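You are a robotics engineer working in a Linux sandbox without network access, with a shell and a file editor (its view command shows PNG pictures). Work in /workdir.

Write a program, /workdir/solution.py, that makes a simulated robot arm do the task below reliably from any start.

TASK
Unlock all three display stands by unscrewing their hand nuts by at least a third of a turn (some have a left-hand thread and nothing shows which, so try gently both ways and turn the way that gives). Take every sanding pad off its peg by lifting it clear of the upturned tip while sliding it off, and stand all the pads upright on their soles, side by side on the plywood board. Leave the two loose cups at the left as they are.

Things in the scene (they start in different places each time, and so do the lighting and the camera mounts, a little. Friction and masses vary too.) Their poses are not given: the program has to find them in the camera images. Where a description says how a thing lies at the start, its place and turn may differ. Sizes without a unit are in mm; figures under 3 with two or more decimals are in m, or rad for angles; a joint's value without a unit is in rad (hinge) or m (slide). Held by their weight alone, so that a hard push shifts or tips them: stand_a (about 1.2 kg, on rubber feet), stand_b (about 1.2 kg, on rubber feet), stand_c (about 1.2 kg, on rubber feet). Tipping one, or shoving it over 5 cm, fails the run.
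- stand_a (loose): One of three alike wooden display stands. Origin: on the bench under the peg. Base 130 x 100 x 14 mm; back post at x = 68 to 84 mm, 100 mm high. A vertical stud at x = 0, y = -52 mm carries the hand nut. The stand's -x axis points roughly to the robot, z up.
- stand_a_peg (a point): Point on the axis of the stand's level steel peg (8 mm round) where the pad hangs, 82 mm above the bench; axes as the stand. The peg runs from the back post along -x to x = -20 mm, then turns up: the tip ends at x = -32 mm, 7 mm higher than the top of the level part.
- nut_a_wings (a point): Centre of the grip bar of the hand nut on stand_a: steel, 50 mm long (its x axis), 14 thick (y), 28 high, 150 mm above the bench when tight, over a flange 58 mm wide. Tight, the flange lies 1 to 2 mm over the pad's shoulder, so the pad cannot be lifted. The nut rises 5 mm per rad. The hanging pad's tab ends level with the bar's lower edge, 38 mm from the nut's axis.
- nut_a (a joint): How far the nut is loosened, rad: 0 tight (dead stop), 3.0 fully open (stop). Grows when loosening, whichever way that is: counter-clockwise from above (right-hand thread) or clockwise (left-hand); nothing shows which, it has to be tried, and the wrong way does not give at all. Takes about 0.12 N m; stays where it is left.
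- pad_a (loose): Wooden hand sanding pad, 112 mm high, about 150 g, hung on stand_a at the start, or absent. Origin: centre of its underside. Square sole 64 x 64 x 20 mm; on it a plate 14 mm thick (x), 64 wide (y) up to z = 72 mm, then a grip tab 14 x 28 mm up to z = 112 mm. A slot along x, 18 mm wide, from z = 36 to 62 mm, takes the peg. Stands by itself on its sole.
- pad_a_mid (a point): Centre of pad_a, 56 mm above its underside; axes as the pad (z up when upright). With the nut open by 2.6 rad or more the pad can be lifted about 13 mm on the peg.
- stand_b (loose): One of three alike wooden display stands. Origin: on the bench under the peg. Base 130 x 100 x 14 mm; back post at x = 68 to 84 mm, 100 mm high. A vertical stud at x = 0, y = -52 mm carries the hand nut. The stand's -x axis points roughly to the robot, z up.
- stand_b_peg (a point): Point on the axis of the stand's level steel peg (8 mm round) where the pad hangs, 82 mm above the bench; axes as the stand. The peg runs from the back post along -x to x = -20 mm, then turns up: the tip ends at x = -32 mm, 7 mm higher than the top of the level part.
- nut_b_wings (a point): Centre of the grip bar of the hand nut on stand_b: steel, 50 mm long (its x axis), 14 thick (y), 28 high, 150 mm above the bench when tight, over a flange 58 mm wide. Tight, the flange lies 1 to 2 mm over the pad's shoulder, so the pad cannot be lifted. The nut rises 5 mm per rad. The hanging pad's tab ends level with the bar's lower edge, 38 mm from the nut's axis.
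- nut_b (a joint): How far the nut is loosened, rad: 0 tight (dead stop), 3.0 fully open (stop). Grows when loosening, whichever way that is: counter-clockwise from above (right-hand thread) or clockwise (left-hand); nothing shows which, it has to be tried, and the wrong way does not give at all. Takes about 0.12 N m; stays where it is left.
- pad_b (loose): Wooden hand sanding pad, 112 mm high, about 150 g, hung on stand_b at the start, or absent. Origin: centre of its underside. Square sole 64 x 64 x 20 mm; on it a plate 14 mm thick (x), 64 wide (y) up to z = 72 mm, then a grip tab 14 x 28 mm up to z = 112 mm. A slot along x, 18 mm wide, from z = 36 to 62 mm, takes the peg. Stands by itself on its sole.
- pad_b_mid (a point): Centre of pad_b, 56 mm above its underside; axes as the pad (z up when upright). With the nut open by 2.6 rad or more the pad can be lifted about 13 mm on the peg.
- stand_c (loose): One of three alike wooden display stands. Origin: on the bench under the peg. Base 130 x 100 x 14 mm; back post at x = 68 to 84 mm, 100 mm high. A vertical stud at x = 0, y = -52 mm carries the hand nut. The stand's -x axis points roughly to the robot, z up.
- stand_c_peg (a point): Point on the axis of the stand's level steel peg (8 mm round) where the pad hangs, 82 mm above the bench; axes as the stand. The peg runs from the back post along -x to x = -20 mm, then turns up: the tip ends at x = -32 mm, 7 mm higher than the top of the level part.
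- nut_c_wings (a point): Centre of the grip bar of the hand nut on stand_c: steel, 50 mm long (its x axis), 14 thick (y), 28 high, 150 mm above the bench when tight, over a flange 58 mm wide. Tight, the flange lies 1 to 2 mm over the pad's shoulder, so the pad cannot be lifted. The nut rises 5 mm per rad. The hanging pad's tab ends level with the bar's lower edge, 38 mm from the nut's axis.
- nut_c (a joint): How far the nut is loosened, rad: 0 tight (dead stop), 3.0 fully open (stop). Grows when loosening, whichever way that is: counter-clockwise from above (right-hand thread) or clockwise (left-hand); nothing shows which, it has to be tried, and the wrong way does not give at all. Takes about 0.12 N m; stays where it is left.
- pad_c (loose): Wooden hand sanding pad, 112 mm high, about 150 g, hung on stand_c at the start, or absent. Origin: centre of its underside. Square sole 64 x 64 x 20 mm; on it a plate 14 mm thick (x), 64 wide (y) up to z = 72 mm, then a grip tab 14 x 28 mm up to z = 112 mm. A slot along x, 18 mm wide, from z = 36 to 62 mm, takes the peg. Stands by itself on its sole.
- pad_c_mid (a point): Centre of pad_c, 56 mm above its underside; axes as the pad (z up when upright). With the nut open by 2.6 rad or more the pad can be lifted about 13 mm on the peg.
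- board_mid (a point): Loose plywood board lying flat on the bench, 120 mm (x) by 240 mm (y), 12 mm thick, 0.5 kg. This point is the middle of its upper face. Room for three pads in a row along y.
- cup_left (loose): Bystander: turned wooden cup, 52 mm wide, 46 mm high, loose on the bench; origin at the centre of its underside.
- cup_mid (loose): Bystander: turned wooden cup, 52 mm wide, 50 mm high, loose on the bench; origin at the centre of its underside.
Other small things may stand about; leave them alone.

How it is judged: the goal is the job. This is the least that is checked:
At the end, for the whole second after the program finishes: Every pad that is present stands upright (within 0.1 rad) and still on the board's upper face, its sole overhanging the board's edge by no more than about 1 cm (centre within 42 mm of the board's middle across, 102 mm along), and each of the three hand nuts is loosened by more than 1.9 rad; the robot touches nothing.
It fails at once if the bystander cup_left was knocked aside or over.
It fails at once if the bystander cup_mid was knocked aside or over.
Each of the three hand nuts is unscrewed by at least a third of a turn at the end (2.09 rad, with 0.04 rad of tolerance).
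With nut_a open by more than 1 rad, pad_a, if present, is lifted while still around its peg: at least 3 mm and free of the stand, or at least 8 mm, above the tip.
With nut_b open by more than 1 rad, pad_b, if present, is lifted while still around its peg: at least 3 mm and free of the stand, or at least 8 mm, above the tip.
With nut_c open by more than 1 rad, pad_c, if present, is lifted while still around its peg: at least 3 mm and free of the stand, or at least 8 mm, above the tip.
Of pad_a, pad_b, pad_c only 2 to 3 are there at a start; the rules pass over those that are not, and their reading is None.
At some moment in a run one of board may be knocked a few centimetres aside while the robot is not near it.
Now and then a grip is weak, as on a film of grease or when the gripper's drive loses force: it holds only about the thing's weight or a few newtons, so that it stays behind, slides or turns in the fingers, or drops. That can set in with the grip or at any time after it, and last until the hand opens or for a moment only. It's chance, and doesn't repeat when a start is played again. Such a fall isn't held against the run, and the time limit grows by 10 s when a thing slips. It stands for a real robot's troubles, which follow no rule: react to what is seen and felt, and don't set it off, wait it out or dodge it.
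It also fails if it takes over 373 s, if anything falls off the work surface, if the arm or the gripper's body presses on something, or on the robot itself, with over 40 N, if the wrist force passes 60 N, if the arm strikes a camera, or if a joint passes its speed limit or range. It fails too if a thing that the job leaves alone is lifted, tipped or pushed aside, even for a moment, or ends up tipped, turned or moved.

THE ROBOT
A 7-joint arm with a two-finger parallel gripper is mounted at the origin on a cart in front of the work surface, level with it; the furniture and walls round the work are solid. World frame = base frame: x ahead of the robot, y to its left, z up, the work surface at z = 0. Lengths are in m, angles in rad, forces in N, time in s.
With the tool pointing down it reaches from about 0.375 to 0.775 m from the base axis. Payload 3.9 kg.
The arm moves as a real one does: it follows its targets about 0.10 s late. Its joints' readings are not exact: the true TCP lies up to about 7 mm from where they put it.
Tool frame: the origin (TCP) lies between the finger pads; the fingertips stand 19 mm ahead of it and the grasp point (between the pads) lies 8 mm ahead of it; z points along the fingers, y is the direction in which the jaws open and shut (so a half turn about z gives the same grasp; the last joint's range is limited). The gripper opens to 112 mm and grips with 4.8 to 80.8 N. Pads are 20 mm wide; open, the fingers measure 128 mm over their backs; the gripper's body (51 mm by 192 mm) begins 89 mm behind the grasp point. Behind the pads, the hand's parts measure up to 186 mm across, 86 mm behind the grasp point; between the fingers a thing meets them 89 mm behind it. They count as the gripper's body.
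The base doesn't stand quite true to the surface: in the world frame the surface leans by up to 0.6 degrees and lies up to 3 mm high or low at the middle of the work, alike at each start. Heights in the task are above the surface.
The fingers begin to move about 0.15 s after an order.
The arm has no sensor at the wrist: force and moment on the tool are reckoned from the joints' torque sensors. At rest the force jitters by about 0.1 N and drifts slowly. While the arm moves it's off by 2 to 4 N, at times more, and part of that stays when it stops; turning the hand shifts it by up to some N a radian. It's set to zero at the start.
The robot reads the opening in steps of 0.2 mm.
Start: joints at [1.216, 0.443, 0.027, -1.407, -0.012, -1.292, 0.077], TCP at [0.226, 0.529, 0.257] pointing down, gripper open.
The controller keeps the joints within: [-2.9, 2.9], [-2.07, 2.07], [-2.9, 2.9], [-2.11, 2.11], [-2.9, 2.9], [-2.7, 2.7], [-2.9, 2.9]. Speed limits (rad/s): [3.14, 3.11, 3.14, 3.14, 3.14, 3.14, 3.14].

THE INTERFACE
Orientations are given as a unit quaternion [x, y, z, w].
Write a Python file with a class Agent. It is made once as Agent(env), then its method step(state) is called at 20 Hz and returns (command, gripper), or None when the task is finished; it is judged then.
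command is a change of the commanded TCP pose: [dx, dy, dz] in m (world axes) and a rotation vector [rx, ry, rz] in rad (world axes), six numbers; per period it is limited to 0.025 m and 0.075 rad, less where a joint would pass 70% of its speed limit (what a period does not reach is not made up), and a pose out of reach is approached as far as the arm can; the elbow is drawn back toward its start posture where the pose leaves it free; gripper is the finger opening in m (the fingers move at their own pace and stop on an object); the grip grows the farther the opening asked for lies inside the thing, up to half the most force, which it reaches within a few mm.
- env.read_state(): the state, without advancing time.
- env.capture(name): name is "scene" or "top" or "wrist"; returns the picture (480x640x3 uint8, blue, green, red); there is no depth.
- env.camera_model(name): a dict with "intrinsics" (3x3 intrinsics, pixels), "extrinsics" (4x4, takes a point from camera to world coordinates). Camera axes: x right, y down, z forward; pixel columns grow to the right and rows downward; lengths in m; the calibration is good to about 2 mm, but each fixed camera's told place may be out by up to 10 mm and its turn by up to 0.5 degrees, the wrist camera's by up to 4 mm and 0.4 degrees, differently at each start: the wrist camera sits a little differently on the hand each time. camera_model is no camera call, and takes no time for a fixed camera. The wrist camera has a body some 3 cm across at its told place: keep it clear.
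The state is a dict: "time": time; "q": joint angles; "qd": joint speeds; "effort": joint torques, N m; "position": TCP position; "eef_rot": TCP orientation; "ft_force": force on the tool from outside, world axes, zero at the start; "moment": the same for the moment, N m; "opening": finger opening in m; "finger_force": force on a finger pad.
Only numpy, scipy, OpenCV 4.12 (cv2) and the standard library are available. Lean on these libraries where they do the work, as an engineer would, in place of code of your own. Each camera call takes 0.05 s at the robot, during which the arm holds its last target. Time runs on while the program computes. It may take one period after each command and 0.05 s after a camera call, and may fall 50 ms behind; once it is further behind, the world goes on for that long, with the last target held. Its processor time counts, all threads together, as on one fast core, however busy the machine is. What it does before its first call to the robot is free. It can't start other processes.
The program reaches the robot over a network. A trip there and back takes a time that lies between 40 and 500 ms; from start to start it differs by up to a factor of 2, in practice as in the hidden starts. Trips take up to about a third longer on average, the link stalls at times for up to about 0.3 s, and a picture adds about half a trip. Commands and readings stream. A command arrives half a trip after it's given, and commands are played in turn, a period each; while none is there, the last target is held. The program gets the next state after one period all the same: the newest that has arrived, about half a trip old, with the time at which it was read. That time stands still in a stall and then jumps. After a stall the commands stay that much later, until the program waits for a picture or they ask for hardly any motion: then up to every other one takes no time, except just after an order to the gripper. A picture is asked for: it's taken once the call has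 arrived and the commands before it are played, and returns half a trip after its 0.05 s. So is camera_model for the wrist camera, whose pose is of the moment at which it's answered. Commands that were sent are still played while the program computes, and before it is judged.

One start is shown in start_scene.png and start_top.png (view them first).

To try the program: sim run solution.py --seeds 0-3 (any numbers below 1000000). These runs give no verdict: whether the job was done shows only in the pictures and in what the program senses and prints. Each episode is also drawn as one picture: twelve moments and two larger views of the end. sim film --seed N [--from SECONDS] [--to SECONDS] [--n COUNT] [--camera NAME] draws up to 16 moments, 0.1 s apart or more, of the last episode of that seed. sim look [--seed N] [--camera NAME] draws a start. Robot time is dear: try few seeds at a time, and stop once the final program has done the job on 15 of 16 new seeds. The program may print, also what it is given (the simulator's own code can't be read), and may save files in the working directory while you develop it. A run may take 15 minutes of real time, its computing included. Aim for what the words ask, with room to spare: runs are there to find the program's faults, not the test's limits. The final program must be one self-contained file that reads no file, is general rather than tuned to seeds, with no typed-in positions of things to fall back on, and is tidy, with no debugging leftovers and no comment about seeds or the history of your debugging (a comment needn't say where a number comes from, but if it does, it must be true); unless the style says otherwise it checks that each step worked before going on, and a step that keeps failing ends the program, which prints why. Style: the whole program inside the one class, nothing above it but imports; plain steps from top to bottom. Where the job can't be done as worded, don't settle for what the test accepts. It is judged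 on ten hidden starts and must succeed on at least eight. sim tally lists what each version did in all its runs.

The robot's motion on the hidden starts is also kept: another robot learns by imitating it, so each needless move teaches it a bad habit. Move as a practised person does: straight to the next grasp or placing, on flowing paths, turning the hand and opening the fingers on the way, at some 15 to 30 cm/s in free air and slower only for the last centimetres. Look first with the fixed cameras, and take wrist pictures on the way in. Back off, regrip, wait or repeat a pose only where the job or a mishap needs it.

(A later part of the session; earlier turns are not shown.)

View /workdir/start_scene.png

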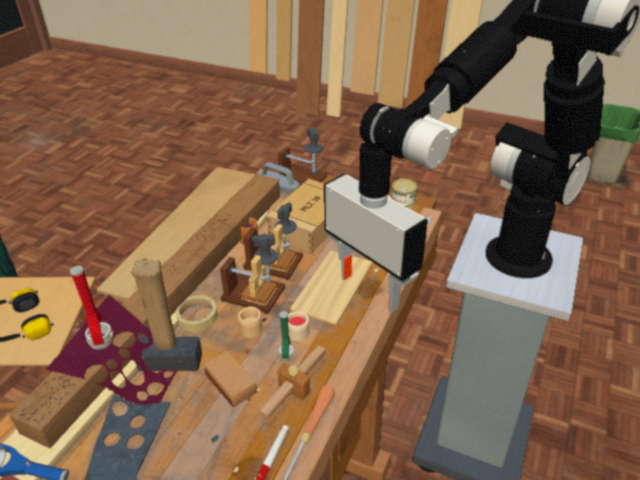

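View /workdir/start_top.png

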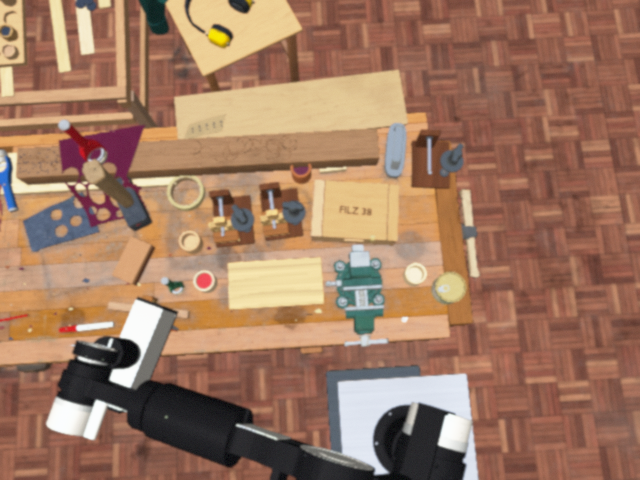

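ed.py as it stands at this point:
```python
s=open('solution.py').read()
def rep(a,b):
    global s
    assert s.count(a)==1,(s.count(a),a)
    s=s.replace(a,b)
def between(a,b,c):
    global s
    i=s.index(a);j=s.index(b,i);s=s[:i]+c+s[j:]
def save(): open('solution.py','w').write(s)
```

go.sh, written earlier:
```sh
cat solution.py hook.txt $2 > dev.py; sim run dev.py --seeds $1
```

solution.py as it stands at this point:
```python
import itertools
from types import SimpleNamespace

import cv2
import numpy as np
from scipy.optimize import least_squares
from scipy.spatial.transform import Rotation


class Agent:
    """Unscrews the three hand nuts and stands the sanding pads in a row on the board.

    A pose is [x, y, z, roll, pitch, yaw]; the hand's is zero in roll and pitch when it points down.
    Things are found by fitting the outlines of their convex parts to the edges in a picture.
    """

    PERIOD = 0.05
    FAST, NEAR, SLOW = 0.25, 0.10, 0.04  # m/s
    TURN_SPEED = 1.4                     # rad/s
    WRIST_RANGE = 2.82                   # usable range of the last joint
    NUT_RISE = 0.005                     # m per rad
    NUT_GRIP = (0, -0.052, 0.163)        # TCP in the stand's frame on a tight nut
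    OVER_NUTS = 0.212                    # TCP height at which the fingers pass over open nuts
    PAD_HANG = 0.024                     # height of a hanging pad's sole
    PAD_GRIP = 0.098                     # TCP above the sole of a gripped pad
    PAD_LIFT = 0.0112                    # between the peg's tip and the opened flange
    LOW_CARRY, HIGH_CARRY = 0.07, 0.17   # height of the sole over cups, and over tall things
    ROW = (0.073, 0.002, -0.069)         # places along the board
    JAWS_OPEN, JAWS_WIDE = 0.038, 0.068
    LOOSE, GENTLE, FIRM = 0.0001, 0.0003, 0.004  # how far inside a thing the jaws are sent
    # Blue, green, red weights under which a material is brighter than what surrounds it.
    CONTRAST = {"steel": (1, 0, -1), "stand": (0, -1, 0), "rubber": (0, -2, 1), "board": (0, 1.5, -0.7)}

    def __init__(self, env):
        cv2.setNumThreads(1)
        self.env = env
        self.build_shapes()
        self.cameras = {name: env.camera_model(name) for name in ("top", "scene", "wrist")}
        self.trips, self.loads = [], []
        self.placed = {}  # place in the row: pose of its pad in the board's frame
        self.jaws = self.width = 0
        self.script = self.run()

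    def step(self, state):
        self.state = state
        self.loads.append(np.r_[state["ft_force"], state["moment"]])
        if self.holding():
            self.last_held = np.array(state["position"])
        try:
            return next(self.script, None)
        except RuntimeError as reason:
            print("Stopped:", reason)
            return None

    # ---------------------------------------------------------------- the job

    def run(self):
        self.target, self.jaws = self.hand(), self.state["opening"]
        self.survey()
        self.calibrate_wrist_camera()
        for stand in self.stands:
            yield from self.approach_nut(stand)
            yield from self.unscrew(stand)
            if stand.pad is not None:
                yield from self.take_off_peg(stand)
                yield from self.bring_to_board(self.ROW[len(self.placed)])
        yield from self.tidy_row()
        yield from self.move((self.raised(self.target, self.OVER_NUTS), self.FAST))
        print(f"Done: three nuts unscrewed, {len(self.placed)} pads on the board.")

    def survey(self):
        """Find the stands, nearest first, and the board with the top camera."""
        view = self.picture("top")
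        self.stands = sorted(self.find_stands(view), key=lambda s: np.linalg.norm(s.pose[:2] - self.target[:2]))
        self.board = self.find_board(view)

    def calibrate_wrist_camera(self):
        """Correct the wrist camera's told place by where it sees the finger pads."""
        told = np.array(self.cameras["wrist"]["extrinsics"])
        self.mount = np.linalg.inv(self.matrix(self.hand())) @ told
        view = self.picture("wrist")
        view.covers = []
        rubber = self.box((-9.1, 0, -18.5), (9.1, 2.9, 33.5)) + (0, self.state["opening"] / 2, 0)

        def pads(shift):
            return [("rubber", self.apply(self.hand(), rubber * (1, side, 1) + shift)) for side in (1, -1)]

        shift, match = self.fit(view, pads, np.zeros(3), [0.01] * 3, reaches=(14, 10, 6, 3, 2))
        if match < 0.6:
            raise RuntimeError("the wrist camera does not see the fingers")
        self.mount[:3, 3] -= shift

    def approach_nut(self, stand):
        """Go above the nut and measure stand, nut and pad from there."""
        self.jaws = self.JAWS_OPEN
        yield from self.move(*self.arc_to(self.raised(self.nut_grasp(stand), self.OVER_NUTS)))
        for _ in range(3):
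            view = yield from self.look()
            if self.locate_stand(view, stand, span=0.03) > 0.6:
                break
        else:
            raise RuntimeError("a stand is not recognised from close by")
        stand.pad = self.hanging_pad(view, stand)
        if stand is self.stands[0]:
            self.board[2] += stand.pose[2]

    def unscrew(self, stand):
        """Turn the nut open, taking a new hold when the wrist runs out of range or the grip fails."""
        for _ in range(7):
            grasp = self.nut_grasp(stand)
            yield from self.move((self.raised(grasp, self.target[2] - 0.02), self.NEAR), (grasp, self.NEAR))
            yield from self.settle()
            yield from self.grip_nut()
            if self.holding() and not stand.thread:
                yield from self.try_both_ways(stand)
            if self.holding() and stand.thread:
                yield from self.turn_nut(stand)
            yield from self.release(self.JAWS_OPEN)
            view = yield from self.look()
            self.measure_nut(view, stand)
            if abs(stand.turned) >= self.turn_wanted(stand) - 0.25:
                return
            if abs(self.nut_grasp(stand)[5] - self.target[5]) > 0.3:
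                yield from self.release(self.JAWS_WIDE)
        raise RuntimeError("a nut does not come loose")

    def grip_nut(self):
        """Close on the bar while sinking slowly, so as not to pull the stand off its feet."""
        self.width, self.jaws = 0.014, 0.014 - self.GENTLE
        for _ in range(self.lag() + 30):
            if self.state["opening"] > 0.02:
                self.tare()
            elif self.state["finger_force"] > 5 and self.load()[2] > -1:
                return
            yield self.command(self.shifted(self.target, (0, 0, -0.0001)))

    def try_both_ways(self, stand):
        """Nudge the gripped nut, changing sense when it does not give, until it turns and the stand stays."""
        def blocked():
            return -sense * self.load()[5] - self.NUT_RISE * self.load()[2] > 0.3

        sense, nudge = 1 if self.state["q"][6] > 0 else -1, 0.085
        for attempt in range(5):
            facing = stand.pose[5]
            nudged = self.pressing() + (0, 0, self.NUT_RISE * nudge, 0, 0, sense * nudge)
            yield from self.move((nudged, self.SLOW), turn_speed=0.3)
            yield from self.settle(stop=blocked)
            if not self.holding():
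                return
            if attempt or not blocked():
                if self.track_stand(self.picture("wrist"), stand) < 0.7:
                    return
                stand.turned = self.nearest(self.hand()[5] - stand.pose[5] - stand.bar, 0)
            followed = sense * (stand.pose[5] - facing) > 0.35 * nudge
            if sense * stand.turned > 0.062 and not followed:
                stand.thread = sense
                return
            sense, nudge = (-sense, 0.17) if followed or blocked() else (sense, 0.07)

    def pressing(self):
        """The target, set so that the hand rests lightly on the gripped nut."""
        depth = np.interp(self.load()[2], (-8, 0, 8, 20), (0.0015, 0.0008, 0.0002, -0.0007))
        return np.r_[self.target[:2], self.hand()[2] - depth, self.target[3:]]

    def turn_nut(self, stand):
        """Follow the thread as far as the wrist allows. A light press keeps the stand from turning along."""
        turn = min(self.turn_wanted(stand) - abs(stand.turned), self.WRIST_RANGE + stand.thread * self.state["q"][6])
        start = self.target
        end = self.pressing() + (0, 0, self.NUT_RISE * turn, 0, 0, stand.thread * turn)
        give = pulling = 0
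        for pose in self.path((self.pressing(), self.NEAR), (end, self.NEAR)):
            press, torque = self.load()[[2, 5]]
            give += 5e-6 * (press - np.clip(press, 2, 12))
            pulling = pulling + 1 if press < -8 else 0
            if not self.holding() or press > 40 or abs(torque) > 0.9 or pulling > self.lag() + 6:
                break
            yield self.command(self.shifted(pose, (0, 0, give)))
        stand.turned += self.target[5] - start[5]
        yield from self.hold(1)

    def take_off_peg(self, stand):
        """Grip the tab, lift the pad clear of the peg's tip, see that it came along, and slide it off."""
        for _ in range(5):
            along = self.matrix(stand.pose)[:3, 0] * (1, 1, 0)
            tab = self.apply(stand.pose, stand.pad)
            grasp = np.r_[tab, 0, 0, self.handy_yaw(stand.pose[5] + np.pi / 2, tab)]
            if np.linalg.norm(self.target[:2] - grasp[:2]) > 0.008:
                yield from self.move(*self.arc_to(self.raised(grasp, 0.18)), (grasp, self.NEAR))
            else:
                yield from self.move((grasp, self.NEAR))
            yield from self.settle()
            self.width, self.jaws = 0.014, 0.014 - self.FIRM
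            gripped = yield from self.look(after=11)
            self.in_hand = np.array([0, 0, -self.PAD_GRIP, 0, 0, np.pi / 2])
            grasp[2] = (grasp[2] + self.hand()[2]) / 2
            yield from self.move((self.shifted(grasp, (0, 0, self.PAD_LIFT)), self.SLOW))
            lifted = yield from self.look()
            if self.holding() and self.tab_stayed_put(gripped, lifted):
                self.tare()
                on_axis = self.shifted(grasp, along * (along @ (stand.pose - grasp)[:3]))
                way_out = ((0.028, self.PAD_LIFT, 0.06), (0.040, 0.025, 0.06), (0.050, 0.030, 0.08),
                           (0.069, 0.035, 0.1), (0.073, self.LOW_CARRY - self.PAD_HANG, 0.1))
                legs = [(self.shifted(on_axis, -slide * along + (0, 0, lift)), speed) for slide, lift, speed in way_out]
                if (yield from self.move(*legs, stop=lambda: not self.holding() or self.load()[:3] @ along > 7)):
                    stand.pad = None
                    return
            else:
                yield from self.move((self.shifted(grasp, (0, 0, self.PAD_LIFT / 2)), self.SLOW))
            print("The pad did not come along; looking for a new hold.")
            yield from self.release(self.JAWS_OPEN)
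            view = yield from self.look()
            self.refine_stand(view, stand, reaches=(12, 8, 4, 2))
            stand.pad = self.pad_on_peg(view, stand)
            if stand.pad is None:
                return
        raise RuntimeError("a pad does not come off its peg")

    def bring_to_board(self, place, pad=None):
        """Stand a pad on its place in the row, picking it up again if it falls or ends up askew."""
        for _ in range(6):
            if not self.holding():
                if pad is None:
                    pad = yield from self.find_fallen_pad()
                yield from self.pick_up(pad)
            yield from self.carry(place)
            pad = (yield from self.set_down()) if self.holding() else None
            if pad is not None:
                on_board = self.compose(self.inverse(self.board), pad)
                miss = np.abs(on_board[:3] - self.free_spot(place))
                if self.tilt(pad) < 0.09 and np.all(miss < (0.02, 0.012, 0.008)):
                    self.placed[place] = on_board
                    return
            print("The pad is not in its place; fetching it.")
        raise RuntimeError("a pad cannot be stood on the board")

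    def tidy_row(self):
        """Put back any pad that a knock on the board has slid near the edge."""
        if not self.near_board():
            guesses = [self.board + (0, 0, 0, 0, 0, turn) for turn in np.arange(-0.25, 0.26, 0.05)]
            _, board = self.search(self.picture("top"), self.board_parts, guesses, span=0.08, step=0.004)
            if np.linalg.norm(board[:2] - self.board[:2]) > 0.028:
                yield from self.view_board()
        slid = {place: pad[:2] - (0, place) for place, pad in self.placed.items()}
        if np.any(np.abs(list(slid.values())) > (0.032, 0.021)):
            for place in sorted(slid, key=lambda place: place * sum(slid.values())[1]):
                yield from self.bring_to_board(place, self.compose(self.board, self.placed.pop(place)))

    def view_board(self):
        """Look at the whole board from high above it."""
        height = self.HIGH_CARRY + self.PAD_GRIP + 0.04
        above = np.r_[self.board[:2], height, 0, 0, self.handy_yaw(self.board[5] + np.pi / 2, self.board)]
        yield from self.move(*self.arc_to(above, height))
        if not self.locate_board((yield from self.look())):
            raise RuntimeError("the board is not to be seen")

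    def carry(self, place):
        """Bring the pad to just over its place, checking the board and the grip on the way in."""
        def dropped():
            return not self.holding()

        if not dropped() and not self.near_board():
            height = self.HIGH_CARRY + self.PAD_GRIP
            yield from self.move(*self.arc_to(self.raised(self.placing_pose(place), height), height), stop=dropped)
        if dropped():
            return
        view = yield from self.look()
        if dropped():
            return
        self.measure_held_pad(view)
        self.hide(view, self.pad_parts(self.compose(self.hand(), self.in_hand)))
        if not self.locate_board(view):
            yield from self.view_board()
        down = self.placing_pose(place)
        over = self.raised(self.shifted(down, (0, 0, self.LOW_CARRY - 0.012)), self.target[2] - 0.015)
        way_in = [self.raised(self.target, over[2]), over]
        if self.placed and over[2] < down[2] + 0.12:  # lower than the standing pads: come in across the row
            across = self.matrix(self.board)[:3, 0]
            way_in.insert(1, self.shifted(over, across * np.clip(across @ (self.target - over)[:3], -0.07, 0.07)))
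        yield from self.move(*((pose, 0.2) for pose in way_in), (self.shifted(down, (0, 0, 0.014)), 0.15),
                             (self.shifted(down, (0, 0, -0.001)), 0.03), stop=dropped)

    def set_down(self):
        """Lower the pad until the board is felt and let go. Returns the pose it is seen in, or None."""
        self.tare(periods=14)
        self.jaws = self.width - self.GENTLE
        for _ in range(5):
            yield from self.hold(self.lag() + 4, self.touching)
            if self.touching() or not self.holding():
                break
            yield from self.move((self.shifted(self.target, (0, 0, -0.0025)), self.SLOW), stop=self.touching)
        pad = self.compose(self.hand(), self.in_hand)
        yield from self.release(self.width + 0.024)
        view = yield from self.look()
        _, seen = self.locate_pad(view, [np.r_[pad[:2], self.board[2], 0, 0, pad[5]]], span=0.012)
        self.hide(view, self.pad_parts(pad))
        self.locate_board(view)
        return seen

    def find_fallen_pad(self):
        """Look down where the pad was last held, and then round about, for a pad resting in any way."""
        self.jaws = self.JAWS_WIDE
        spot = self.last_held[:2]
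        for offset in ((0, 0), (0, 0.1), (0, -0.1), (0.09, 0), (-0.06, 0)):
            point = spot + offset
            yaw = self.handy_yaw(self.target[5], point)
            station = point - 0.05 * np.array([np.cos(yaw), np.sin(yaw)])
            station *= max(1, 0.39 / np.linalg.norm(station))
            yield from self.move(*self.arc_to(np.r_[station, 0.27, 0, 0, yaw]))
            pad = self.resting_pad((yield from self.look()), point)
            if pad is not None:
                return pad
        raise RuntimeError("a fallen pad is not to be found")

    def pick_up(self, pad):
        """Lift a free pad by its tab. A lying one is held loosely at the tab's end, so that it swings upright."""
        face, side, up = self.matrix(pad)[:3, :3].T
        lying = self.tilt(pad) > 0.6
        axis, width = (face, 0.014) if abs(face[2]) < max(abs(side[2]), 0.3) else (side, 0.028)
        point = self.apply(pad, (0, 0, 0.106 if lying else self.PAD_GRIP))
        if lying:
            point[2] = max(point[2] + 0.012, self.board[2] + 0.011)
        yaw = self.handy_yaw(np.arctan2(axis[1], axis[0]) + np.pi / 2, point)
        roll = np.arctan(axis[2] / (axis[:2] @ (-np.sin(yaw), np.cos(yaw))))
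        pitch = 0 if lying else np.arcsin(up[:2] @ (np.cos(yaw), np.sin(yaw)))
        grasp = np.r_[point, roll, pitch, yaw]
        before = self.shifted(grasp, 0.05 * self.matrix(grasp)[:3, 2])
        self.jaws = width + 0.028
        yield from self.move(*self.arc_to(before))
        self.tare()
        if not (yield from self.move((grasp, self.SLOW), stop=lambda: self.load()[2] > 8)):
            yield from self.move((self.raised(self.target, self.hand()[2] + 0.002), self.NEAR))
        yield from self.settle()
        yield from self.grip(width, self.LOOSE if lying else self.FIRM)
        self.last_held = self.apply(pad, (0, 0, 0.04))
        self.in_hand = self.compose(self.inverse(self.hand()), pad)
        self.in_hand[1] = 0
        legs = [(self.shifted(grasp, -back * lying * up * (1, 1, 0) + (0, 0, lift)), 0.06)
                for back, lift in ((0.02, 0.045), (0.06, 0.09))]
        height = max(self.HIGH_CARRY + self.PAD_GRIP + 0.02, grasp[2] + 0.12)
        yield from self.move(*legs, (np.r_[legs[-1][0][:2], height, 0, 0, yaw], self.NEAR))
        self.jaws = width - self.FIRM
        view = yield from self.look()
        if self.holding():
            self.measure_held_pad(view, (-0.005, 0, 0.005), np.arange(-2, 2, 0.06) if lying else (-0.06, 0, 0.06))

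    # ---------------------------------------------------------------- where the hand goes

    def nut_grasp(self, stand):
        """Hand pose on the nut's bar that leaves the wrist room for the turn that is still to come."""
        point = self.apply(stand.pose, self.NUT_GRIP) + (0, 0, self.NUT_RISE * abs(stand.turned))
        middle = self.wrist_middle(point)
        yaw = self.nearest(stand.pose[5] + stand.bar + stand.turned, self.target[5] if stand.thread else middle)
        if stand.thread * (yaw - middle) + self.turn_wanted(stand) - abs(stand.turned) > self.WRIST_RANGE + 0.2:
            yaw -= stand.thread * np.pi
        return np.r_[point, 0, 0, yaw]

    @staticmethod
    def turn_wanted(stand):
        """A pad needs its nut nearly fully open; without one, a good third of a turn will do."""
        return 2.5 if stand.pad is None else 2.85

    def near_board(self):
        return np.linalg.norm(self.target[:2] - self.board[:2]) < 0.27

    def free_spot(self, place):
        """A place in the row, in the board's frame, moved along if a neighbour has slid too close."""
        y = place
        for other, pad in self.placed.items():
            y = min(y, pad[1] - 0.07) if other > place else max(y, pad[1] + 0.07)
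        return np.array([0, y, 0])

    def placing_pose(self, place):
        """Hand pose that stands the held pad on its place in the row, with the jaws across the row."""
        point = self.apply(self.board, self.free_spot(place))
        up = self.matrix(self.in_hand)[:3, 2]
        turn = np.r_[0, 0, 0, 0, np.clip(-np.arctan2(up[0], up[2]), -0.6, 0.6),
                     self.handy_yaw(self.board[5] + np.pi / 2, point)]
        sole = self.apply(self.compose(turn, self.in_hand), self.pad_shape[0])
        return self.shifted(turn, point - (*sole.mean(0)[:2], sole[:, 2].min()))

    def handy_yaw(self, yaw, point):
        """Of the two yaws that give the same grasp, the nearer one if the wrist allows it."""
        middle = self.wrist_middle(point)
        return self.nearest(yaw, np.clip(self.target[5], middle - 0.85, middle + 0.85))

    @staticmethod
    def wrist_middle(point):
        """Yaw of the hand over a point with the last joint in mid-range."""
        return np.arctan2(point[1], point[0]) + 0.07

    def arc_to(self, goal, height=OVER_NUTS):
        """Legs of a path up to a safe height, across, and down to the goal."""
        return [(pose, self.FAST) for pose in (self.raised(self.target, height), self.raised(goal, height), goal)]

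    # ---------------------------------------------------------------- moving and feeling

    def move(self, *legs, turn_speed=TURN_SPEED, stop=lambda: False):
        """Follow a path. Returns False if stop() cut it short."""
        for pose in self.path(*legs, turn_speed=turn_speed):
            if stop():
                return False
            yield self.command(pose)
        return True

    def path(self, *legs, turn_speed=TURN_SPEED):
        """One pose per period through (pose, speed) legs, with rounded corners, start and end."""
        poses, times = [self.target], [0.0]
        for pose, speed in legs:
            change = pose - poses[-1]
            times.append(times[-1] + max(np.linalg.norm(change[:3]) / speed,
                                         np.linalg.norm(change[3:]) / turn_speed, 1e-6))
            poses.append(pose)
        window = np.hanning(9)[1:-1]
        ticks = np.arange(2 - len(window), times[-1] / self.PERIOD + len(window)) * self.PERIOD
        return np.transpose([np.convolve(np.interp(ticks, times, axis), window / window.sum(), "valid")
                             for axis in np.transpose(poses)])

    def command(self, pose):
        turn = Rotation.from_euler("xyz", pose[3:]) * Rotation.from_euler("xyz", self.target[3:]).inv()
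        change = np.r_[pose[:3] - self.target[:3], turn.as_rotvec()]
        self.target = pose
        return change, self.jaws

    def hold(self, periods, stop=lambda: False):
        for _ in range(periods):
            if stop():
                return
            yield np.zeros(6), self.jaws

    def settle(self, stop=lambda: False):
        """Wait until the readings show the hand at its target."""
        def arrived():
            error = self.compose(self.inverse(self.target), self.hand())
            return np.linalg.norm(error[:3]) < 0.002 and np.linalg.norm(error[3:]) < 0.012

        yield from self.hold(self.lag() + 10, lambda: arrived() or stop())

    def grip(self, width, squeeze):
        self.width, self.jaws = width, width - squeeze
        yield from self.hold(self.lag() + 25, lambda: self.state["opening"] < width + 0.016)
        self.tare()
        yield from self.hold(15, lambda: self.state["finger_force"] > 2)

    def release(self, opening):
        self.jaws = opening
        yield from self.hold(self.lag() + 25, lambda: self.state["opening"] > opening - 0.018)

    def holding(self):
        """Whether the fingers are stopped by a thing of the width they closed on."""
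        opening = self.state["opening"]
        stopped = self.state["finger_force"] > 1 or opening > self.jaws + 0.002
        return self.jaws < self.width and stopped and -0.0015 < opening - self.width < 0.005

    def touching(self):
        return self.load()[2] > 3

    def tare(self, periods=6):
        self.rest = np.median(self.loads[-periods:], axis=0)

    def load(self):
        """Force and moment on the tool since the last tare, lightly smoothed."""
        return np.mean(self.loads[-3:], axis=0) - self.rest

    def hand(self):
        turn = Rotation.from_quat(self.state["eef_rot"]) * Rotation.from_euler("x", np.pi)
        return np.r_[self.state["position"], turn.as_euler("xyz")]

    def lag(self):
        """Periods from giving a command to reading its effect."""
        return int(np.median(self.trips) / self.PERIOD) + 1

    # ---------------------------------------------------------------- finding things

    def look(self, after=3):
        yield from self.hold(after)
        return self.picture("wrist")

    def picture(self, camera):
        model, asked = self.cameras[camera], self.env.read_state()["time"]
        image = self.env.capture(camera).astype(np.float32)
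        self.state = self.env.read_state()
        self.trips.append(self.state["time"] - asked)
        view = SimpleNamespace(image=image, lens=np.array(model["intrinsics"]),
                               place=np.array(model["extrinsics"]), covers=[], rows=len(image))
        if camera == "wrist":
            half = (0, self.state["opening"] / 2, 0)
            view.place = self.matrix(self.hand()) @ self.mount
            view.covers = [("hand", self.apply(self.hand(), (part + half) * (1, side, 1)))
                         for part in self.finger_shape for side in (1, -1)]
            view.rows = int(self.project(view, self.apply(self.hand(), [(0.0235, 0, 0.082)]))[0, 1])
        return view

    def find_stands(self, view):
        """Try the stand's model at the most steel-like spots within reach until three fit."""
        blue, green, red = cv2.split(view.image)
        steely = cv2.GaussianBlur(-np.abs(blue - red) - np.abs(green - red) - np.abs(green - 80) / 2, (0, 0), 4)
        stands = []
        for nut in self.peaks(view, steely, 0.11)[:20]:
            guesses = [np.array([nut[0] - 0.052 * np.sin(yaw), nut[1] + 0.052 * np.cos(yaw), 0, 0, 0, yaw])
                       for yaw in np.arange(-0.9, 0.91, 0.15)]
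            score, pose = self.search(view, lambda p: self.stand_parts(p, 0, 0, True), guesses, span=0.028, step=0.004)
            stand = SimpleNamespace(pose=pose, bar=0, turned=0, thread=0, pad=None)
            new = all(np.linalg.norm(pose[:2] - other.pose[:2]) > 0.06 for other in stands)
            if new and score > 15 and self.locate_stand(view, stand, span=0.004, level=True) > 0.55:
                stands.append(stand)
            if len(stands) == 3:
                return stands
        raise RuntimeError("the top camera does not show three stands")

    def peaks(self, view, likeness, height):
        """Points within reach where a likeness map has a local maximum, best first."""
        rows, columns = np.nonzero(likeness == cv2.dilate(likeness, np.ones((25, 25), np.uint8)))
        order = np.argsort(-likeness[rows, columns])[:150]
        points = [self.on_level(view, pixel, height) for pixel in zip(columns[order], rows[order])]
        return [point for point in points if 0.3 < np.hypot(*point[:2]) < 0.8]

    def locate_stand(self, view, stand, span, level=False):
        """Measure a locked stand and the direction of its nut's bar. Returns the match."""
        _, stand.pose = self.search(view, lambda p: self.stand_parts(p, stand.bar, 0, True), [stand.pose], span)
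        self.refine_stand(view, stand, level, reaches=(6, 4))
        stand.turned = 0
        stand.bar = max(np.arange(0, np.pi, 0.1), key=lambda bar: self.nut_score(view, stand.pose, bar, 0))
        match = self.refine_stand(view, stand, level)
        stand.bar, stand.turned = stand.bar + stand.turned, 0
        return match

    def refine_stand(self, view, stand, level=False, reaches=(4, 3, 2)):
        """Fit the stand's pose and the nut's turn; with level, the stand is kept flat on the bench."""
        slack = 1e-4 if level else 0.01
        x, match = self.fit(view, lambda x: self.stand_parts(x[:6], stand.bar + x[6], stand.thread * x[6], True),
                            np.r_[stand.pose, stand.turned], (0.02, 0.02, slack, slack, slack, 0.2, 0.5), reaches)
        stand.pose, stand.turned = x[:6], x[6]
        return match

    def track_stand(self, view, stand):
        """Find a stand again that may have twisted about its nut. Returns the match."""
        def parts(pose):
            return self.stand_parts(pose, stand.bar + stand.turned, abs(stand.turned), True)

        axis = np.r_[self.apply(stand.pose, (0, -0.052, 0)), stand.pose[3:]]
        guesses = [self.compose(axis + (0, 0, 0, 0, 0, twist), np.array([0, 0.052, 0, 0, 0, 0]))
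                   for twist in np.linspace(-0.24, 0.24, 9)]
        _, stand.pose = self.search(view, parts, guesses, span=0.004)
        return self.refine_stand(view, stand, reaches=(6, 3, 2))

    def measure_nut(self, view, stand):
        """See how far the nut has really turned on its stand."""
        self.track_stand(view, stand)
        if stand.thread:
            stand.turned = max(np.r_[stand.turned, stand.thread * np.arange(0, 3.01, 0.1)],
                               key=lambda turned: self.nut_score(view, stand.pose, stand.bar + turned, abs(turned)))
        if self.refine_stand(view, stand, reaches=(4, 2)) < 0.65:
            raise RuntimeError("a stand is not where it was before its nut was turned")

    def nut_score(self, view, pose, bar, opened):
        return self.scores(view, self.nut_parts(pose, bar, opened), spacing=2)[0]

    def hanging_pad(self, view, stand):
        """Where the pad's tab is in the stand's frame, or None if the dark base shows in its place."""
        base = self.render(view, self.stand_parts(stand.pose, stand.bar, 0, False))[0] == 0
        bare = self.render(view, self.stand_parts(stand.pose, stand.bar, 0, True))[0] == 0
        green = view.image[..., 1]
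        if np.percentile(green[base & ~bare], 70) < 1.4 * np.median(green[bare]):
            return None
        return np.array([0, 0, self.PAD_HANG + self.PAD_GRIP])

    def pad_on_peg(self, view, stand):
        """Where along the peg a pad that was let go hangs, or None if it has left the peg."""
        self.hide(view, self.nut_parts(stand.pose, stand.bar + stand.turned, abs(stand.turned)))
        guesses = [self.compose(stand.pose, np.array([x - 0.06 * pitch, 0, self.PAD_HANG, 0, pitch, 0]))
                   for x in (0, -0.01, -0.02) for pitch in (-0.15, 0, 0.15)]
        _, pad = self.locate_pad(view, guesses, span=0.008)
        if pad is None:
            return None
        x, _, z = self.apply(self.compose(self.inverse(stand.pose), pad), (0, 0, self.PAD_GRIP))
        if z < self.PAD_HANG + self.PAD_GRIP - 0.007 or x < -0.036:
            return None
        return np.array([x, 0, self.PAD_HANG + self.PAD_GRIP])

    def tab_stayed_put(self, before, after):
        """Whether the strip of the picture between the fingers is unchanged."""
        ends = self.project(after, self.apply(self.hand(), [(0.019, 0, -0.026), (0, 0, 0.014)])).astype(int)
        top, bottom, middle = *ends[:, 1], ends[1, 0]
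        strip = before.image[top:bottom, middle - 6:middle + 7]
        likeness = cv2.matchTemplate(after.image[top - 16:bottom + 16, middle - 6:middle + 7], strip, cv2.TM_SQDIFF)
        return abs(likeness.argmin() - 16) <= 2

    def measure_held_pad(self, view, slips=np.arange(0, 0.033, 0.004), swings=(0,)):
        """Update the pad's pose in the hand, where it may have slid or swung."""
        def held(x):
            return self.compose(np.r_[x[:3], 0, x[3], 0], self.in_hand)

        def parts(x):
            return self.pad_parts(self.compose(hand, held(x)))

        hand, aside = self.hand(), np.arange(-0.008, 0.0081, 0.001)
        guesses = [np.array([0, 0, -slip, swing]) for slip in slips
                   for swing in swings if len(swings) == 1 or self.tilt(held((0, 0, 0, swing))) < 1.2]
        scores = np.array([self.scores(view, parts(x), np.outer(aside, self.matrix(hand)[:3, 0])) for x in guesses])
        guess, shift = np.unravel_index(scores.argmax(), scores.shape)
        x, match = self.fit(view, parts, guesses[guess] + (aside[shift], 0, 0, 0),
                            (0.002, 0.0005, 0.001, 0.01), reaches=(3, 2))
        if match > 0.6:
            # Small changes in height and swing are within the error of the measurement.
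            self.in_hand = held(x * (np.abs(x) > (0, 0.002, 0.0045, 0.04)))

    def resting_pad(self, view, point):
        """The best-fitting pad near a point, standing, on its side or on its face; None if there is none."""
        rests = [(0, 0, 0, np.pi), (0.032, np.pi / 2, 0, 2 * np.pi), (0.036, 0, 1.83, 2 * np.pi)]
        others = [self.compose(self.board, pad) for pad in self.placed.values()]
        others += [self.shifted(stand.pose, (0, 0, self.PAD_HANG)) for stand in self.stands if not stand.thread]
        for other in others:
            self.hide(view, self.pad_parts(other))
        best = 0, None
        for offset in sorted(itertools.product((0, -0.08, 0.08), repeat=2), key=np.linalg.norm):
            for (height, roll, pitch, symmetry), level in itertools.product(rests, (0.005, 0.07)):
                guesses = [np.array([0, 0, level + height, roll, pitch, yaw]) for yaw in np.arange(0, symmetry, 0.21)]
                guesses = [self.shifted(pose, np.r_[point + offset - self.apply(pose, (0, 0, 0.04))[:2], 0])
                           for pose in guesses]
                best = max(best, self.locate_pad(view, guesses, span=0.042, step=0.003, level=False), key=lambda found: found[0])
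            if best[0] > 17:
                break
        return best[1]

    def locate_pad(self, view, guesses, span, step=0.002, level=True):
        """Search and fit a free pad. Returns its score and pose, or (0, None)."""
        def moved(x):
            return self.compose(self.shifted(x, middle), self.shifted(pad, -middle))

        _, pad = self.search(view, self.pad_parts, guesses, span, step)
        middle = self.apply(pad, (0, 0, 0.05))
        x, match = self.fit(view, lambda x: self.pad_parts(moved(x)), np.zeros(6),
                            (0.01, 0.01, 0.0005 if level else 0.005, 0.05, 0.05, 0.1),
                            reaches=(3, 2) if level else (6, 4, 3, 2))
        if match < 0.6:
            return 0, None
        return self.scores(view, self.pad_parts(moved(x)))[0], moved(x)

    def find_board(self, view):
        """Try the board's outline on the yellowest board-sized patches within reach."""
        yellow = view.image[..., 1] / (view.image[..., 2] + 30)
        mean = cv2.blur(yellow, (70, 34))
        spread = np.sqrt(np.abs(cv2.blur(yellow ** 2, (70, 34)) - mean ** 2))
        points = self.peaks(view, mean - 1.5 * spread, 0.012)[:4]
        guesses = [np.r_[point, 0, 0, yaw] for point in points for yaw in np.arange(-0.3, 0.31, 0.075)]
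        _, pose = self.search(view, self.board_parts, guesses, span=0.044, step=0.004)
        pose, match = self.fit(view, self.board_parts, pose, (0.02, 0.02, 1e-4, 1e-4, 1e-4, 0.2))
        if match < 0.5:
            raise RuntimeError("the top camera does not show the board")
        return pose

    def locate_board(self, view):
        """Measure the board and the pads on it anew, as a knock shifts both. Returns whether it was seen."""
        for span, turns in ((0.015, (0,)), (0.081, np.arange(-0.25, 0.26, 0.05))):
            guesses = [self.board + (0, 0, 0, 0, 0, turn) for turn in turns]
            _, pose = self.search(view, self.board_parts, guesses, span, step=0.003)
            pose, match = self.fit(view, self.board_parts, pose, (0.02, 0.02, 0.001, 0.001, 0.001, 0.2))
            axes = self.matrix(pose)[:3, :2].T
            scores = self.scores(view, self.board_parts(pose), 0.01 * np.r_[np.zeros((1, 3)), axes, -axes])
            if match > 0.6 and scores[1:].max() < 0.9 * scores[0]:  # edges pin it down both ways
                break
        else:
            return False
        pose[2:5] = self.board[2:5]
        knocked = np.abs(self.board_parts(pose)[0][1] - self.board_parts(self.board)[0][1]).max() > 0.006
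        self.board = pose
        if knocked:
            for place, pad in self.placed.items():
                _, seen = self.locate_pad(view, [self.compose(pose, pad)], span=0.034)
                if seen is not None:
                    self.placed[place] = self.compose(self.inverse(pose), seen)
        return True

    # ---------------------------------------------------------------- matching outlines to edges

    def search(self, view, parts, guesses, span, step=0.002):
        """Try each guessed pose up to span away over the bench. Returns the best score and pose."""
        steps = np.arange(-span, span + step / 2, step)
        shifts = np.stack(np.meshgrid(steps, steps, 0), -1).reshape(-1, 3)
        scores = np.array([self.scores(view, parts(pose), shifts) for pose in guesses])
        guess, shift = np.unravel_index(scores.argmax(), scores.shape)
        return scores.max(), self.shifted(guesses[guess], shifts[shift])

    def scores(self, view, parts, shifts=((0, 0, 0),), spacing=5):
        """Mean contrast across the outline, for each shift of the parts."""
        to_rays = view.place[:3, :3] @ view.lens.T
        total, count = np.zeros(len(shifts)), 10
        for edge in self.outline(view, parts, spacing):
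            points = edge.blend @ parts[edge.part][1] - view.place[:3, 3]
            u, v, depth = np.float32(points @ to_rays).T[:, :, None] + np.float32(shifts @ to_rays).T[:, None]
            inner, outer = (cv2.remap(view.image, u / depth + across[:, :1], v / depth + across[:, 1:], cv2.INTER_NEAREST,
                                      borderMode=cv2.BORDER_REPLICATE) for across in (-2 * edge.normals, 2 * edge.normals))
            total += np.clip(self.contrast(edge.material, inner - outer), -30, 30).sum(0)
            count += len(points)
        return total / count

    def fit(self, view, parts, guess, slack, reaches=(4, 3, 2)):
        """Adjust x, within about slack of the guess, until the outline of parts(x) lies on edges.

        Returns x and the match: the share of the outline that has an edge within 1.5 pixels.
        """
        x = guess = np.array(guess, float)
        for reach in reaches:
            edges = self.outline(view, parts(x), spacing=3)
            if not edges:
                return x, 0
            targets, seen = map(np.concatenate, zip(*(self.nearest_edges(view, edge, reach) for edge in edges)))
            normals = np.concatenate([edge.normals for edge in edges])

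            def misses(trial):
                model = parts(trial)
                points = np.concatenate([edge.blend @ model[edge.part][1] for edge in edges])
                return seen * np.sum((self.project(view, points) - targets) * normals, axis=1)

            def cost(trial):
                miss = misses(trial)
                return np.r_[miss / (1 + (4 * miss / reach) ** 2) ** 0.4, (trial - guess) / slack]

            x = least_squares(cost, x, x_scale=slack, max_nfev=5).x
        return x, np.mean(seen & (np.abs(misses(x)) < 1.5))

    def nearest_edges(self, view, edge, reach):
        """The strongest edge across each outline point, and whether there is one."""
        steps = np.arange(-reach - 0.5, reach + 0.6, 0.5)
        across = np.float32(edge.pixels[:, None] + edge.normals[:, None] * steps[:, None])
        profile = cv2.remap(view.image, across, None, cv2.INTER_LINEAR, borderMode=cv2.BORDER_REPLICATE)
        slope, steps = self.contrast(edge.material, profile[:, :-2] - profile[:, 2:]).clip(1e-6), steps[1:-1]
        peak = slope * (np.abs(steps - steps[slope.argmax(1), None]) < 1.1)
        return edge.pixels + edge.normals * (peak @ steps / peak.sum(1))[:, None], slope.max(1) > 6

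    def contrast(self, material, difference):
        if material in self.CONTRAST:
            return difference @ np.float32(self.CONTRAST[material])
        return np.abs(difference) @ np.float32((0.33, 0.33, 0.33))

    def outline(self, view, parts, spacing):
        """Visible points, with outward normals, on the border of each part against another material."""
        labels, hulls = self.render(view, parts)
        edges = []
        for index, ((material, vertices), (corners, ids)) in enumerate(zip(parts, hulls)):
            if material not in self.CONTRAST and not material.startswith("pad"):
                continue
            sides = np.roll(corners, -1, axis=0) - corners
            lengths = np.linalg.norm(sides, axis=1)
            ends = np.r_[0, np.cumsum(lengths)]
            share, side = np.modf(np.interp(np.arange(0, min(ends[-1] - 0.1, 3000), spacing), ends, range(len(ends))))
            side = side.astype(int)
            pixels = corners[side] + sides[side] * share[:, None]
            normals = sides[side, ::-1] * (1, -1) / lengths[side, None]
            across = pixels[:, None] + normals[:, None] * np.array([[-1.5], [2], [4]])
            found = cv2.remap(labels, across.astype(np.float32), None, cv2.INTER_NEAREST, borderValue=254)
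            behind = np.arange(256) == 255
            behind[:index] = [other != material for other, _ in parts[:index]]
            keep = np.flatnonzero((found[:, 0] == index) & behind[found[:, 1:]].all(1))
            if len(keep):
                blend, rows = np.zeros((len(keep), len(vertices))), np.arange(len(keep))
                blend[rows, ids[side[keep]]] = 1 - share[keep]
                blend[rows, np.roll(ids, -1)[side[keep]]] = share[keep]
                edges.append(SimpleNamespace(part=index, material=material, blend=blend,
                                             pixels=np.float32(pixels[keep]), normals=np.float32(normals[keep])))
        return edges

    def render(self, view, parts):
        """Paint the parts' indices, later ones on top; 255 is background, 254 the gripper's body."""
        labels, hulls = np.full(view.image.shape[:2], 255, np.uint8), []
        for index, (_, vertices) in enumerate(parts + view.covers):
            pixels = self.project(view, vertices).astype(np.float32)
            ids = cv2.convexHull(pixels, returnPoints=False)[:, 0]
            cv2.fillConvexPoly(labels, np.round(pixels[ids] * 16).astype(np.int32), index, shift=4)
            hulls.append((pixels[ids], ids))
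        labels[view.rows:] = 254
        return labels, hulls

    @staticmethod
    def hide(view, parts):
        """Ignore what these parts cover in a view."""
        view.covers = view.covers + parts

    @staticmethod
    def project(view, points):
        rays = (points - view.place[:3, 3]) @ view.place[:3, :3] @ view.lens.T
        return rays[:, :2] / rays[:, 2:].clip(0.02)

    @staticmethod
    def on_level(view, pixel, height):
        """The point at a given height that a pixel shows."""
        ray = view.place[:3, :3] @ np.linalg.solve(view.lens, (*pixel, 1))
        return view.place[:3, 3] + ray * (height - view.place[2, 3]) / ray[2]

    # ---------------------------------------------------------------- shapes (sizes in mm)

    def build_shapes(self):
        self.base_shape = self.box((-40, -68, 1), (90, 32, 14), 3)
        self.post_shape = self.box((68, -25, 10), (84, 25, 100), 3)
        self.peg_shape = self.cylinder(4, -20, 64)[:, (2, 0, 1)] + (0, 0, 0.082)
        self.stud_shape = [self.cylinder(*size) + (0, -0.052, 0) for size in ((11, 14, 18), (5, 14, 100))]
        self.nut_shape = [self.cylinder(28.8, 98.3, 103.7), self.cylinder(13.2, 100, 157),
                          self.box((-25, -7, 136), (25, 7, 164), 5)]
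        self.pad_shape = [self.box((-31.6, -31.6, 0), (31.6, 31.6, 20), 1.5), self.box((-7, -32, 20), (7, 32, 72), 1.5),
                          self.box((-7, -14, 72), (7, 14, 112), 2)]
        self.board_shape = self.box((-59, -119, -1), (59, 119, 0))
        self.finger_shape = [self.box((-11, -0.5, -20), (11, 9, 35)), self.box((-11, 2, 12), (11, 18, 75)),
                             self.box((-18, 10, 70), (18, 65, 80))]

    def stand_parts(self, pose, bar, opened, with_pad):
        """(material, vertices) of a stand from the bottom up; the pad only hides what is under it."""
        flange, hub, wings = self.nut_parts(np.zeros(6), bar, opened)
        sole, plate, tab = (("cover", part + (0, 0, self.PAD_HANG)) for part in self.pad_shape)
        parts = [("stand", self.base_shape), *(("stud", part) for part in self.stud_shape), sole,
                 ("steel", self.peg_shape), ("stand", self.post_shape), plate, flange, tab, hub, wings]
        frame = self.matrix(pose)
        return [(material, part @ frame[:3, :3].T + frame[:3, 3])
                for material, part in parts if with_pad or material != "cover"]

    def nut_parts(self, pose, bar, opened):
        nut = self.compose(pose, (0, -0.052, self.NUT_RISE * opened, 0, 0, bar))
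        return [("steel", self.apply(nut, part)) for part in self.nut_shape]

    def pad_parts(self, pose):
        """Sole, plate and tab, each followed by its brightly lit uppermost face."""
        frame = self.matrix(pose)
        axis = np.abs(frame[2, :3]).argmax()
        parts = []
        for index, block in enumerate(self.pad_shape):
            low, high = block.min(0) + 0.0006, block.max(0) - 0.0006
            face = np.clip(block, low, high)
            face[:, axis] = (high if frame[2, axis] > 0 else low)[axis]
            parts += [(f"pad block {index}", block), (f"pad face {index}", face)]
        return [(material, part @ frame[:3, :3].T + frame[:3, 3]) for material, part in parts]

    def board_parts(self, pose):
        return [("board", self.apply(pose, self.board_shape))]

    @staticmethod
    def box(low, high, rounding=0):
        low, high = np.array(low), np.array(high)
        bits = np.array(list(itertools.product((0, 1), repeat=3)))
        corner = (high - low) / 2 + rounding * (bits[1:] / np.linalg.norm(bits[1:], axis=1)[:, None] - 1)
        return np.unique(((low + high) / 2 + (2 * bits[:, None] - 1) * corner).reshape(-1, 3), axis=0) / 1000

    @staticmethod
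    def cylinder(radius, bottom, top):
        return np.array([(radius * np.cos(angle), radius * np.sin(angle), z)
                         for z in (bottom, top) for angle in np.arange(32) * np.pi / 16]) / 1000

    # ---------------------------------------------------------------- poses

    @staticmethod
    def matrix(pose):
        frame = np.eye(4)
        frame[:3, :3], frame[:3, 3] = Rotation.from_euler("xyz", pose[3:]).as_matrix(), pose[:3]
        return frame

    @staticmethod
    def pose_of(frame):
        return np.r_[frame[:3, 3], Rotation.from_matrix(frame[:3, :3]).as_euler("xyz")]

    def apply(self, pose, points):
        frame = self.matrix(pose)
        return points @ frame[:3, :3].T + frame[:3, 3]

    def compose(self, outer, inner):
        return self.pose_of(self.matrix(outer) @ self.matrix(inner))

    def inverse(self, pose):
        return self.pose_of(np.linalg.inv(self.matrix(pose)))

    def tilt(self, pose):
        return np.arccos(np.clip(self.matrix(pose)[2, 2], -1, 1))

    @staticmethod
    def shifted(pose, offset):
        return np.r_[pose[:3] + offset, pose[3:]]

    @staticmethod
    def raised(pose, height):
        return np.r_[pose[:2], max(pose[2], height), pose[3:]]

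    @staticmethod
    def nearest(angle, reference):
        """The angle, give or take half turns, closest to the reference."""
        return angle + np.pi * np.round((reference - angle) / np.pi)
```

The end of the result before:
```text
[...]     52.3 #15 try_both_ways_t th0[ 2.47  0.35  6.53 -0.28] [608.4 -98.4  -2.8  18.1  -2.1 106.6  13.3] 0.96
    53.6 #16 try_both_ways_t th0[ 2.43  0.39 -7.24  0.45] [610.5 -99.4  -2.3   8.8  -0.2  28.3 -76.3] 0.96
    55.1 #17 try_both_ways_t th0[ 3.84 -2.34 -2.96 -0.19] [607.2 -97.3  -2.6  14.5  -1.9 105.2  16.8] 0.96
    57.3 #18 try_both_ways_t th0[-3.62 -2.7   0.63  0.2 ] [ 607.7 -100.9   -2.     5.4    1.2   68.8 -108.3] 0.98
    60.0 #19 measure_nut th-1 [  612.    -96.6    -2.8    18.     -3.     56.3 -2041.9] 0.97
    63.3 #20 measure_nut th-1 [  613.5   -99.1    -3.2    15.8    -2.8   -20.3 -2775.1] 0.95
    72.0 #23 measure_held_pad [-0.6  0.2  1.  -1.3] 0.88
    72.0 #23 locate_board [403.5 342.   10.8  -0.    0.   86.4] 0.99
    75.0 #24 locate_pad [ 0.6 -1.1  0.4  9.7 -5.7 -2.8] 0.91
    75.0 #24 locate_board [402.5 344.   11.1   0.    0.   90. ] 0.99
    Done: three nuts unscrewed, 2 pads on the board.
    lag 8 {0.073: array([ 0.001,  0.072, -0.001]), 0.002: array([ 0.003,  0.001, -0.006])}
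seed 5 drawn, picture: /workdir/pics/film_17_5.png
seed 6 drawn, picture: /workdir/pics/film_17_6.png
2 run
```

```bash
cd /workdir; python3 - <<'E'
from ed import *
import ed
ed.s=ed.s.replace('"xyz"','"XYZ"')
rep("A pose is [x, y, z, roll, pitch, yaw]; the hand's is zero in roll and pitch when it points down.","A pose is [x, y, z, lean about x, lean about y, yaw about the leaning axis]; the hand points down at no lean.")
rep("        return np.r_[point, 0, 0, yaw]\n\n    @staticmethod\n    def turn_wanted","        return np.r_[point, 0.8 * stand.pose[3:5], yaw]\n\n    @staticmethod\n    def turn_wanted")
rep("np.r_[tab, 0, 0, self","np.r_[tab, 0.8 * stand.pose[3:5], self")
rep("grasp = np.r_[point, roll, pitch, yaw]","grasp = self.tipped(point, yaw, roll, pitch)")
between("        turn = np.r_[0, 0, 0, 0, np.clip","        sole =","""        turn = self.tipped((0, 0, 0), self.handy_yaw(self.board[5] + np.pi / 2, point),
                           0, np.clip(-np.arctan2(up[0], up[2]), -0.6, 0.6))
""")
rep("np.array([0, 0, level + height, roll, pitch, yaw]) for yaw in np.arange(0, symmetry, 0.21)]","self.tipped((0, 0, level + height), yaw, roll, pitch)\n                           for yaw in np.arange(0.1, symmetry, 0.21)]")
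rep("    def tilt(",'''    def tipped(self, point, yaw, roll, pitch):
        """A pose turned by yaw, then pitched and rolled about its own axes."""
        angles = Rotation.from_euler("ZYX", (yaw, pitch, roll)).as_euler("XYZ")
        return np.r_[point, angles[:2], np.unwrap((yaw, angles[2]))[1]]

    def tilt(''')
rep("self.load()[2] > -1:","self.load()[2] > 1:")
rep("(-8, 0, 8, 20), (0.0015, 0.0008, 0.0002, -0.0007)","(-8, 0, 8, 24), (0.002, 0.0014, 0.0008, -0.0005)")
rep("            facing = stand.pose[5]\n","            facing, gained = stand.pose[5], max(0, sense * stand.turned)\n")
between("            followed =","    def pressing","""            stayed = sense * (stand.pose[5] - facing) < 0.35 * nudge
            if sense * stand.turned > (0.062 if stayed else 0.09):
                stand.thread = sense
                return
            giving = sense * stand.turned > gained + 0.03 and (sense * stand.turned > 0.05 or not blocked())
            sense, nudge = (sense, 0.07) if giving else (-sense, 0.17)

""")
rep("""        for span, turns in ((0.015, (0,)), (0.081, np.arange(-0.25, 0.26, 0.05))):""","""        for span, turns in ((0.015, (0,)), (0.081, np.arange(-0.25, 0.26, 0.05))):""")
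rep("        self.hide(view, self.pad_parts(pad))\n        self.locate_board(view)\n","        self.hide(view, self.pad_parts(pad))\n        self.locate_board(view)\n")
rep("scores[1:].max() < 0.9 * scores[0]","scores[1:].max() < 0.9 * scores[0]")
save()
E
cat > drop.txt <<'E'

Base2=Agent
class Agent(Base2):
    """test harness: opens the jaws once per pad during the carry"""
    def step(s,st):
        o=super().step(st)
        if not hasattr(s,'dn'): s.dn=set();s.op=0;s.c=0
        n=len(s.placed);w=s.where()
        if o is None: return o
        if n not in s.dn and 'carry/move' in w:
            s.c+=1
            if (s.c>=9 if s.target[1]>.15 else s.target[1]>0.02): s.dn.add(n);s.op=8;s.c=0;print('DROP',st['time'],s.target)
        if s.op: s.op-=1;return o[0],.02
        return o
E
time sh go.sh 7-8 drop.txt > out.txt; grep -v 'locate_pad.* 0\.[0-5].$' out.txt
```

```text
seed 7: stopped at 56.52 s: the force at the wrist passed 60 N (56.52 s, 7.88 s of it while the program computed)
  peaks (forces smoothed over 0.04 s; joint_speed as a share of its limit): {'wrist_N': 61.36, 'joint_speed': 0.44}
  printed:
    ID 20617_20532
    0.7 #0 find_board [389.4 299.   12.    0.   -0.  104.3] 1.00
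    2.0 #1 calibrate_wrist_camera [-0.8  0.8  2.4] 1.00
    4.4 #2 locate_stand th0 [530.8 426.1  -1.1   2.2   3.3  32.8  -9.8] 0.97
    9.7 #3 try_both_ways_t th0[-3.52 -7.58 19.6  -0.22] [532.1 427.1   0.1   3.2   1.1  -4.4 123.9] 0.94
    13.3 #4 measure_nut th1 [ 533.1  428.5   -0.6    9.     1.7   -5.9 2230.6] 0.95
    20.2 #5 measure_nut th1 [ 531.5  427.2   -0.6    3.6    3.2   -4.3 2487.6] 0.97
    22.3 #6 locate_stand th0 [563.2 301.6  -1.8   8.7   6.1 -38.1  42.9] 1.00
    27.5 #7 try_both_ways_t th0[-0.19 -0.61 -7.9   0.01] [562.4 300.3  -0.9   2.8   4.2 -13.1 -95.2] 0.99
    30.4 #8 measure_nut th-1 [  564.    301.3    -1.      9.8     2.4    -8.4 -1932.7] 0.87
    38.3 #9 measure_nut th-1 [  561.9   299.5    -2.1     5.2     5.6    -9.3 -2830. ] 0.97
    45.6 #12 measure_held_pad [-1.4  0.1 -3.1  0.2] 0.71
    45.6 #12 locate_board [395.5 300.5  11.3   0.   -0.   77.8] 0.06
    45.6 #12 locate_board [332.3 322.4  12.2   0.2   0.2 111.4] 0.99
    DROP 46.175 [ 0.437  0.329  0.167  0.003  0.003 -1.542]
    The pad is not in its place; fetching it.
    48.2 #13 locate_pad [-0.7 -0.8  4.1 16.7 25.6 51.8] 0.65
seed 8: stopped at 28.76 s: the force at the wrist passed 60 N (28.76 s, 1.04 s of it while the program computed)
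  peaks (forces smoothed over 0.04 s; joint_speed as a share of its limit): {'wrist_N': 63.86, 'joint_speed': 0.42}
  printed:
    ID 18389_20534
    0.7 #0 find_board [315.6 358.3  12.    0.   -0.  -27.6] 1.00
    1.8 #1 calibrate_wrist_camera [-1.3  1.2  2. ] 1.00
    4.1 #2 locate_stand th0 [ 467.5  466.6   -2.     1.1    4.3 -119.4   41.1] 1.00
    9.0 #3 try_both_ways_t th0[3.89 3.53 5.24 0.21] [ 467.5  466.6   -0.5    1.6    1.4  -78.  -111.8] 0.97
    12.1 #4 measure_nut th-1 [  466.    466.1    -1.3     7.      6.8  -116.1 -1525.3] 0.96
    19.7 #5 measure_nut th-1 [  466.3   465.5     0.2     3.9     0.9  -115.3 -2837.2] 0.96
    27.5 #8 measure_held_pad [-1.8 -0.5 -6.9 -9. ] 0.73
    27.5 #8 locate_board [303.7 373.3  10.1  -0.    0.   -1.4] 0.51
    27.5 #8 locate_board [333.5 404.2  10.3   0.    0.  -27.1] 0.91
    DROP 28.0 [0.343 0.478 0.169 0.    0.    1.532]
    The pad is not in its place; fetching it.
seed 7 drawn, picture: /workdir/pics/film_19_7.png
seed 8 drawn, picture: /workdir/pics/film_19_8.png
2 run

real	2m58.918s
user	0m0.066s
sys	0m0.030s
```

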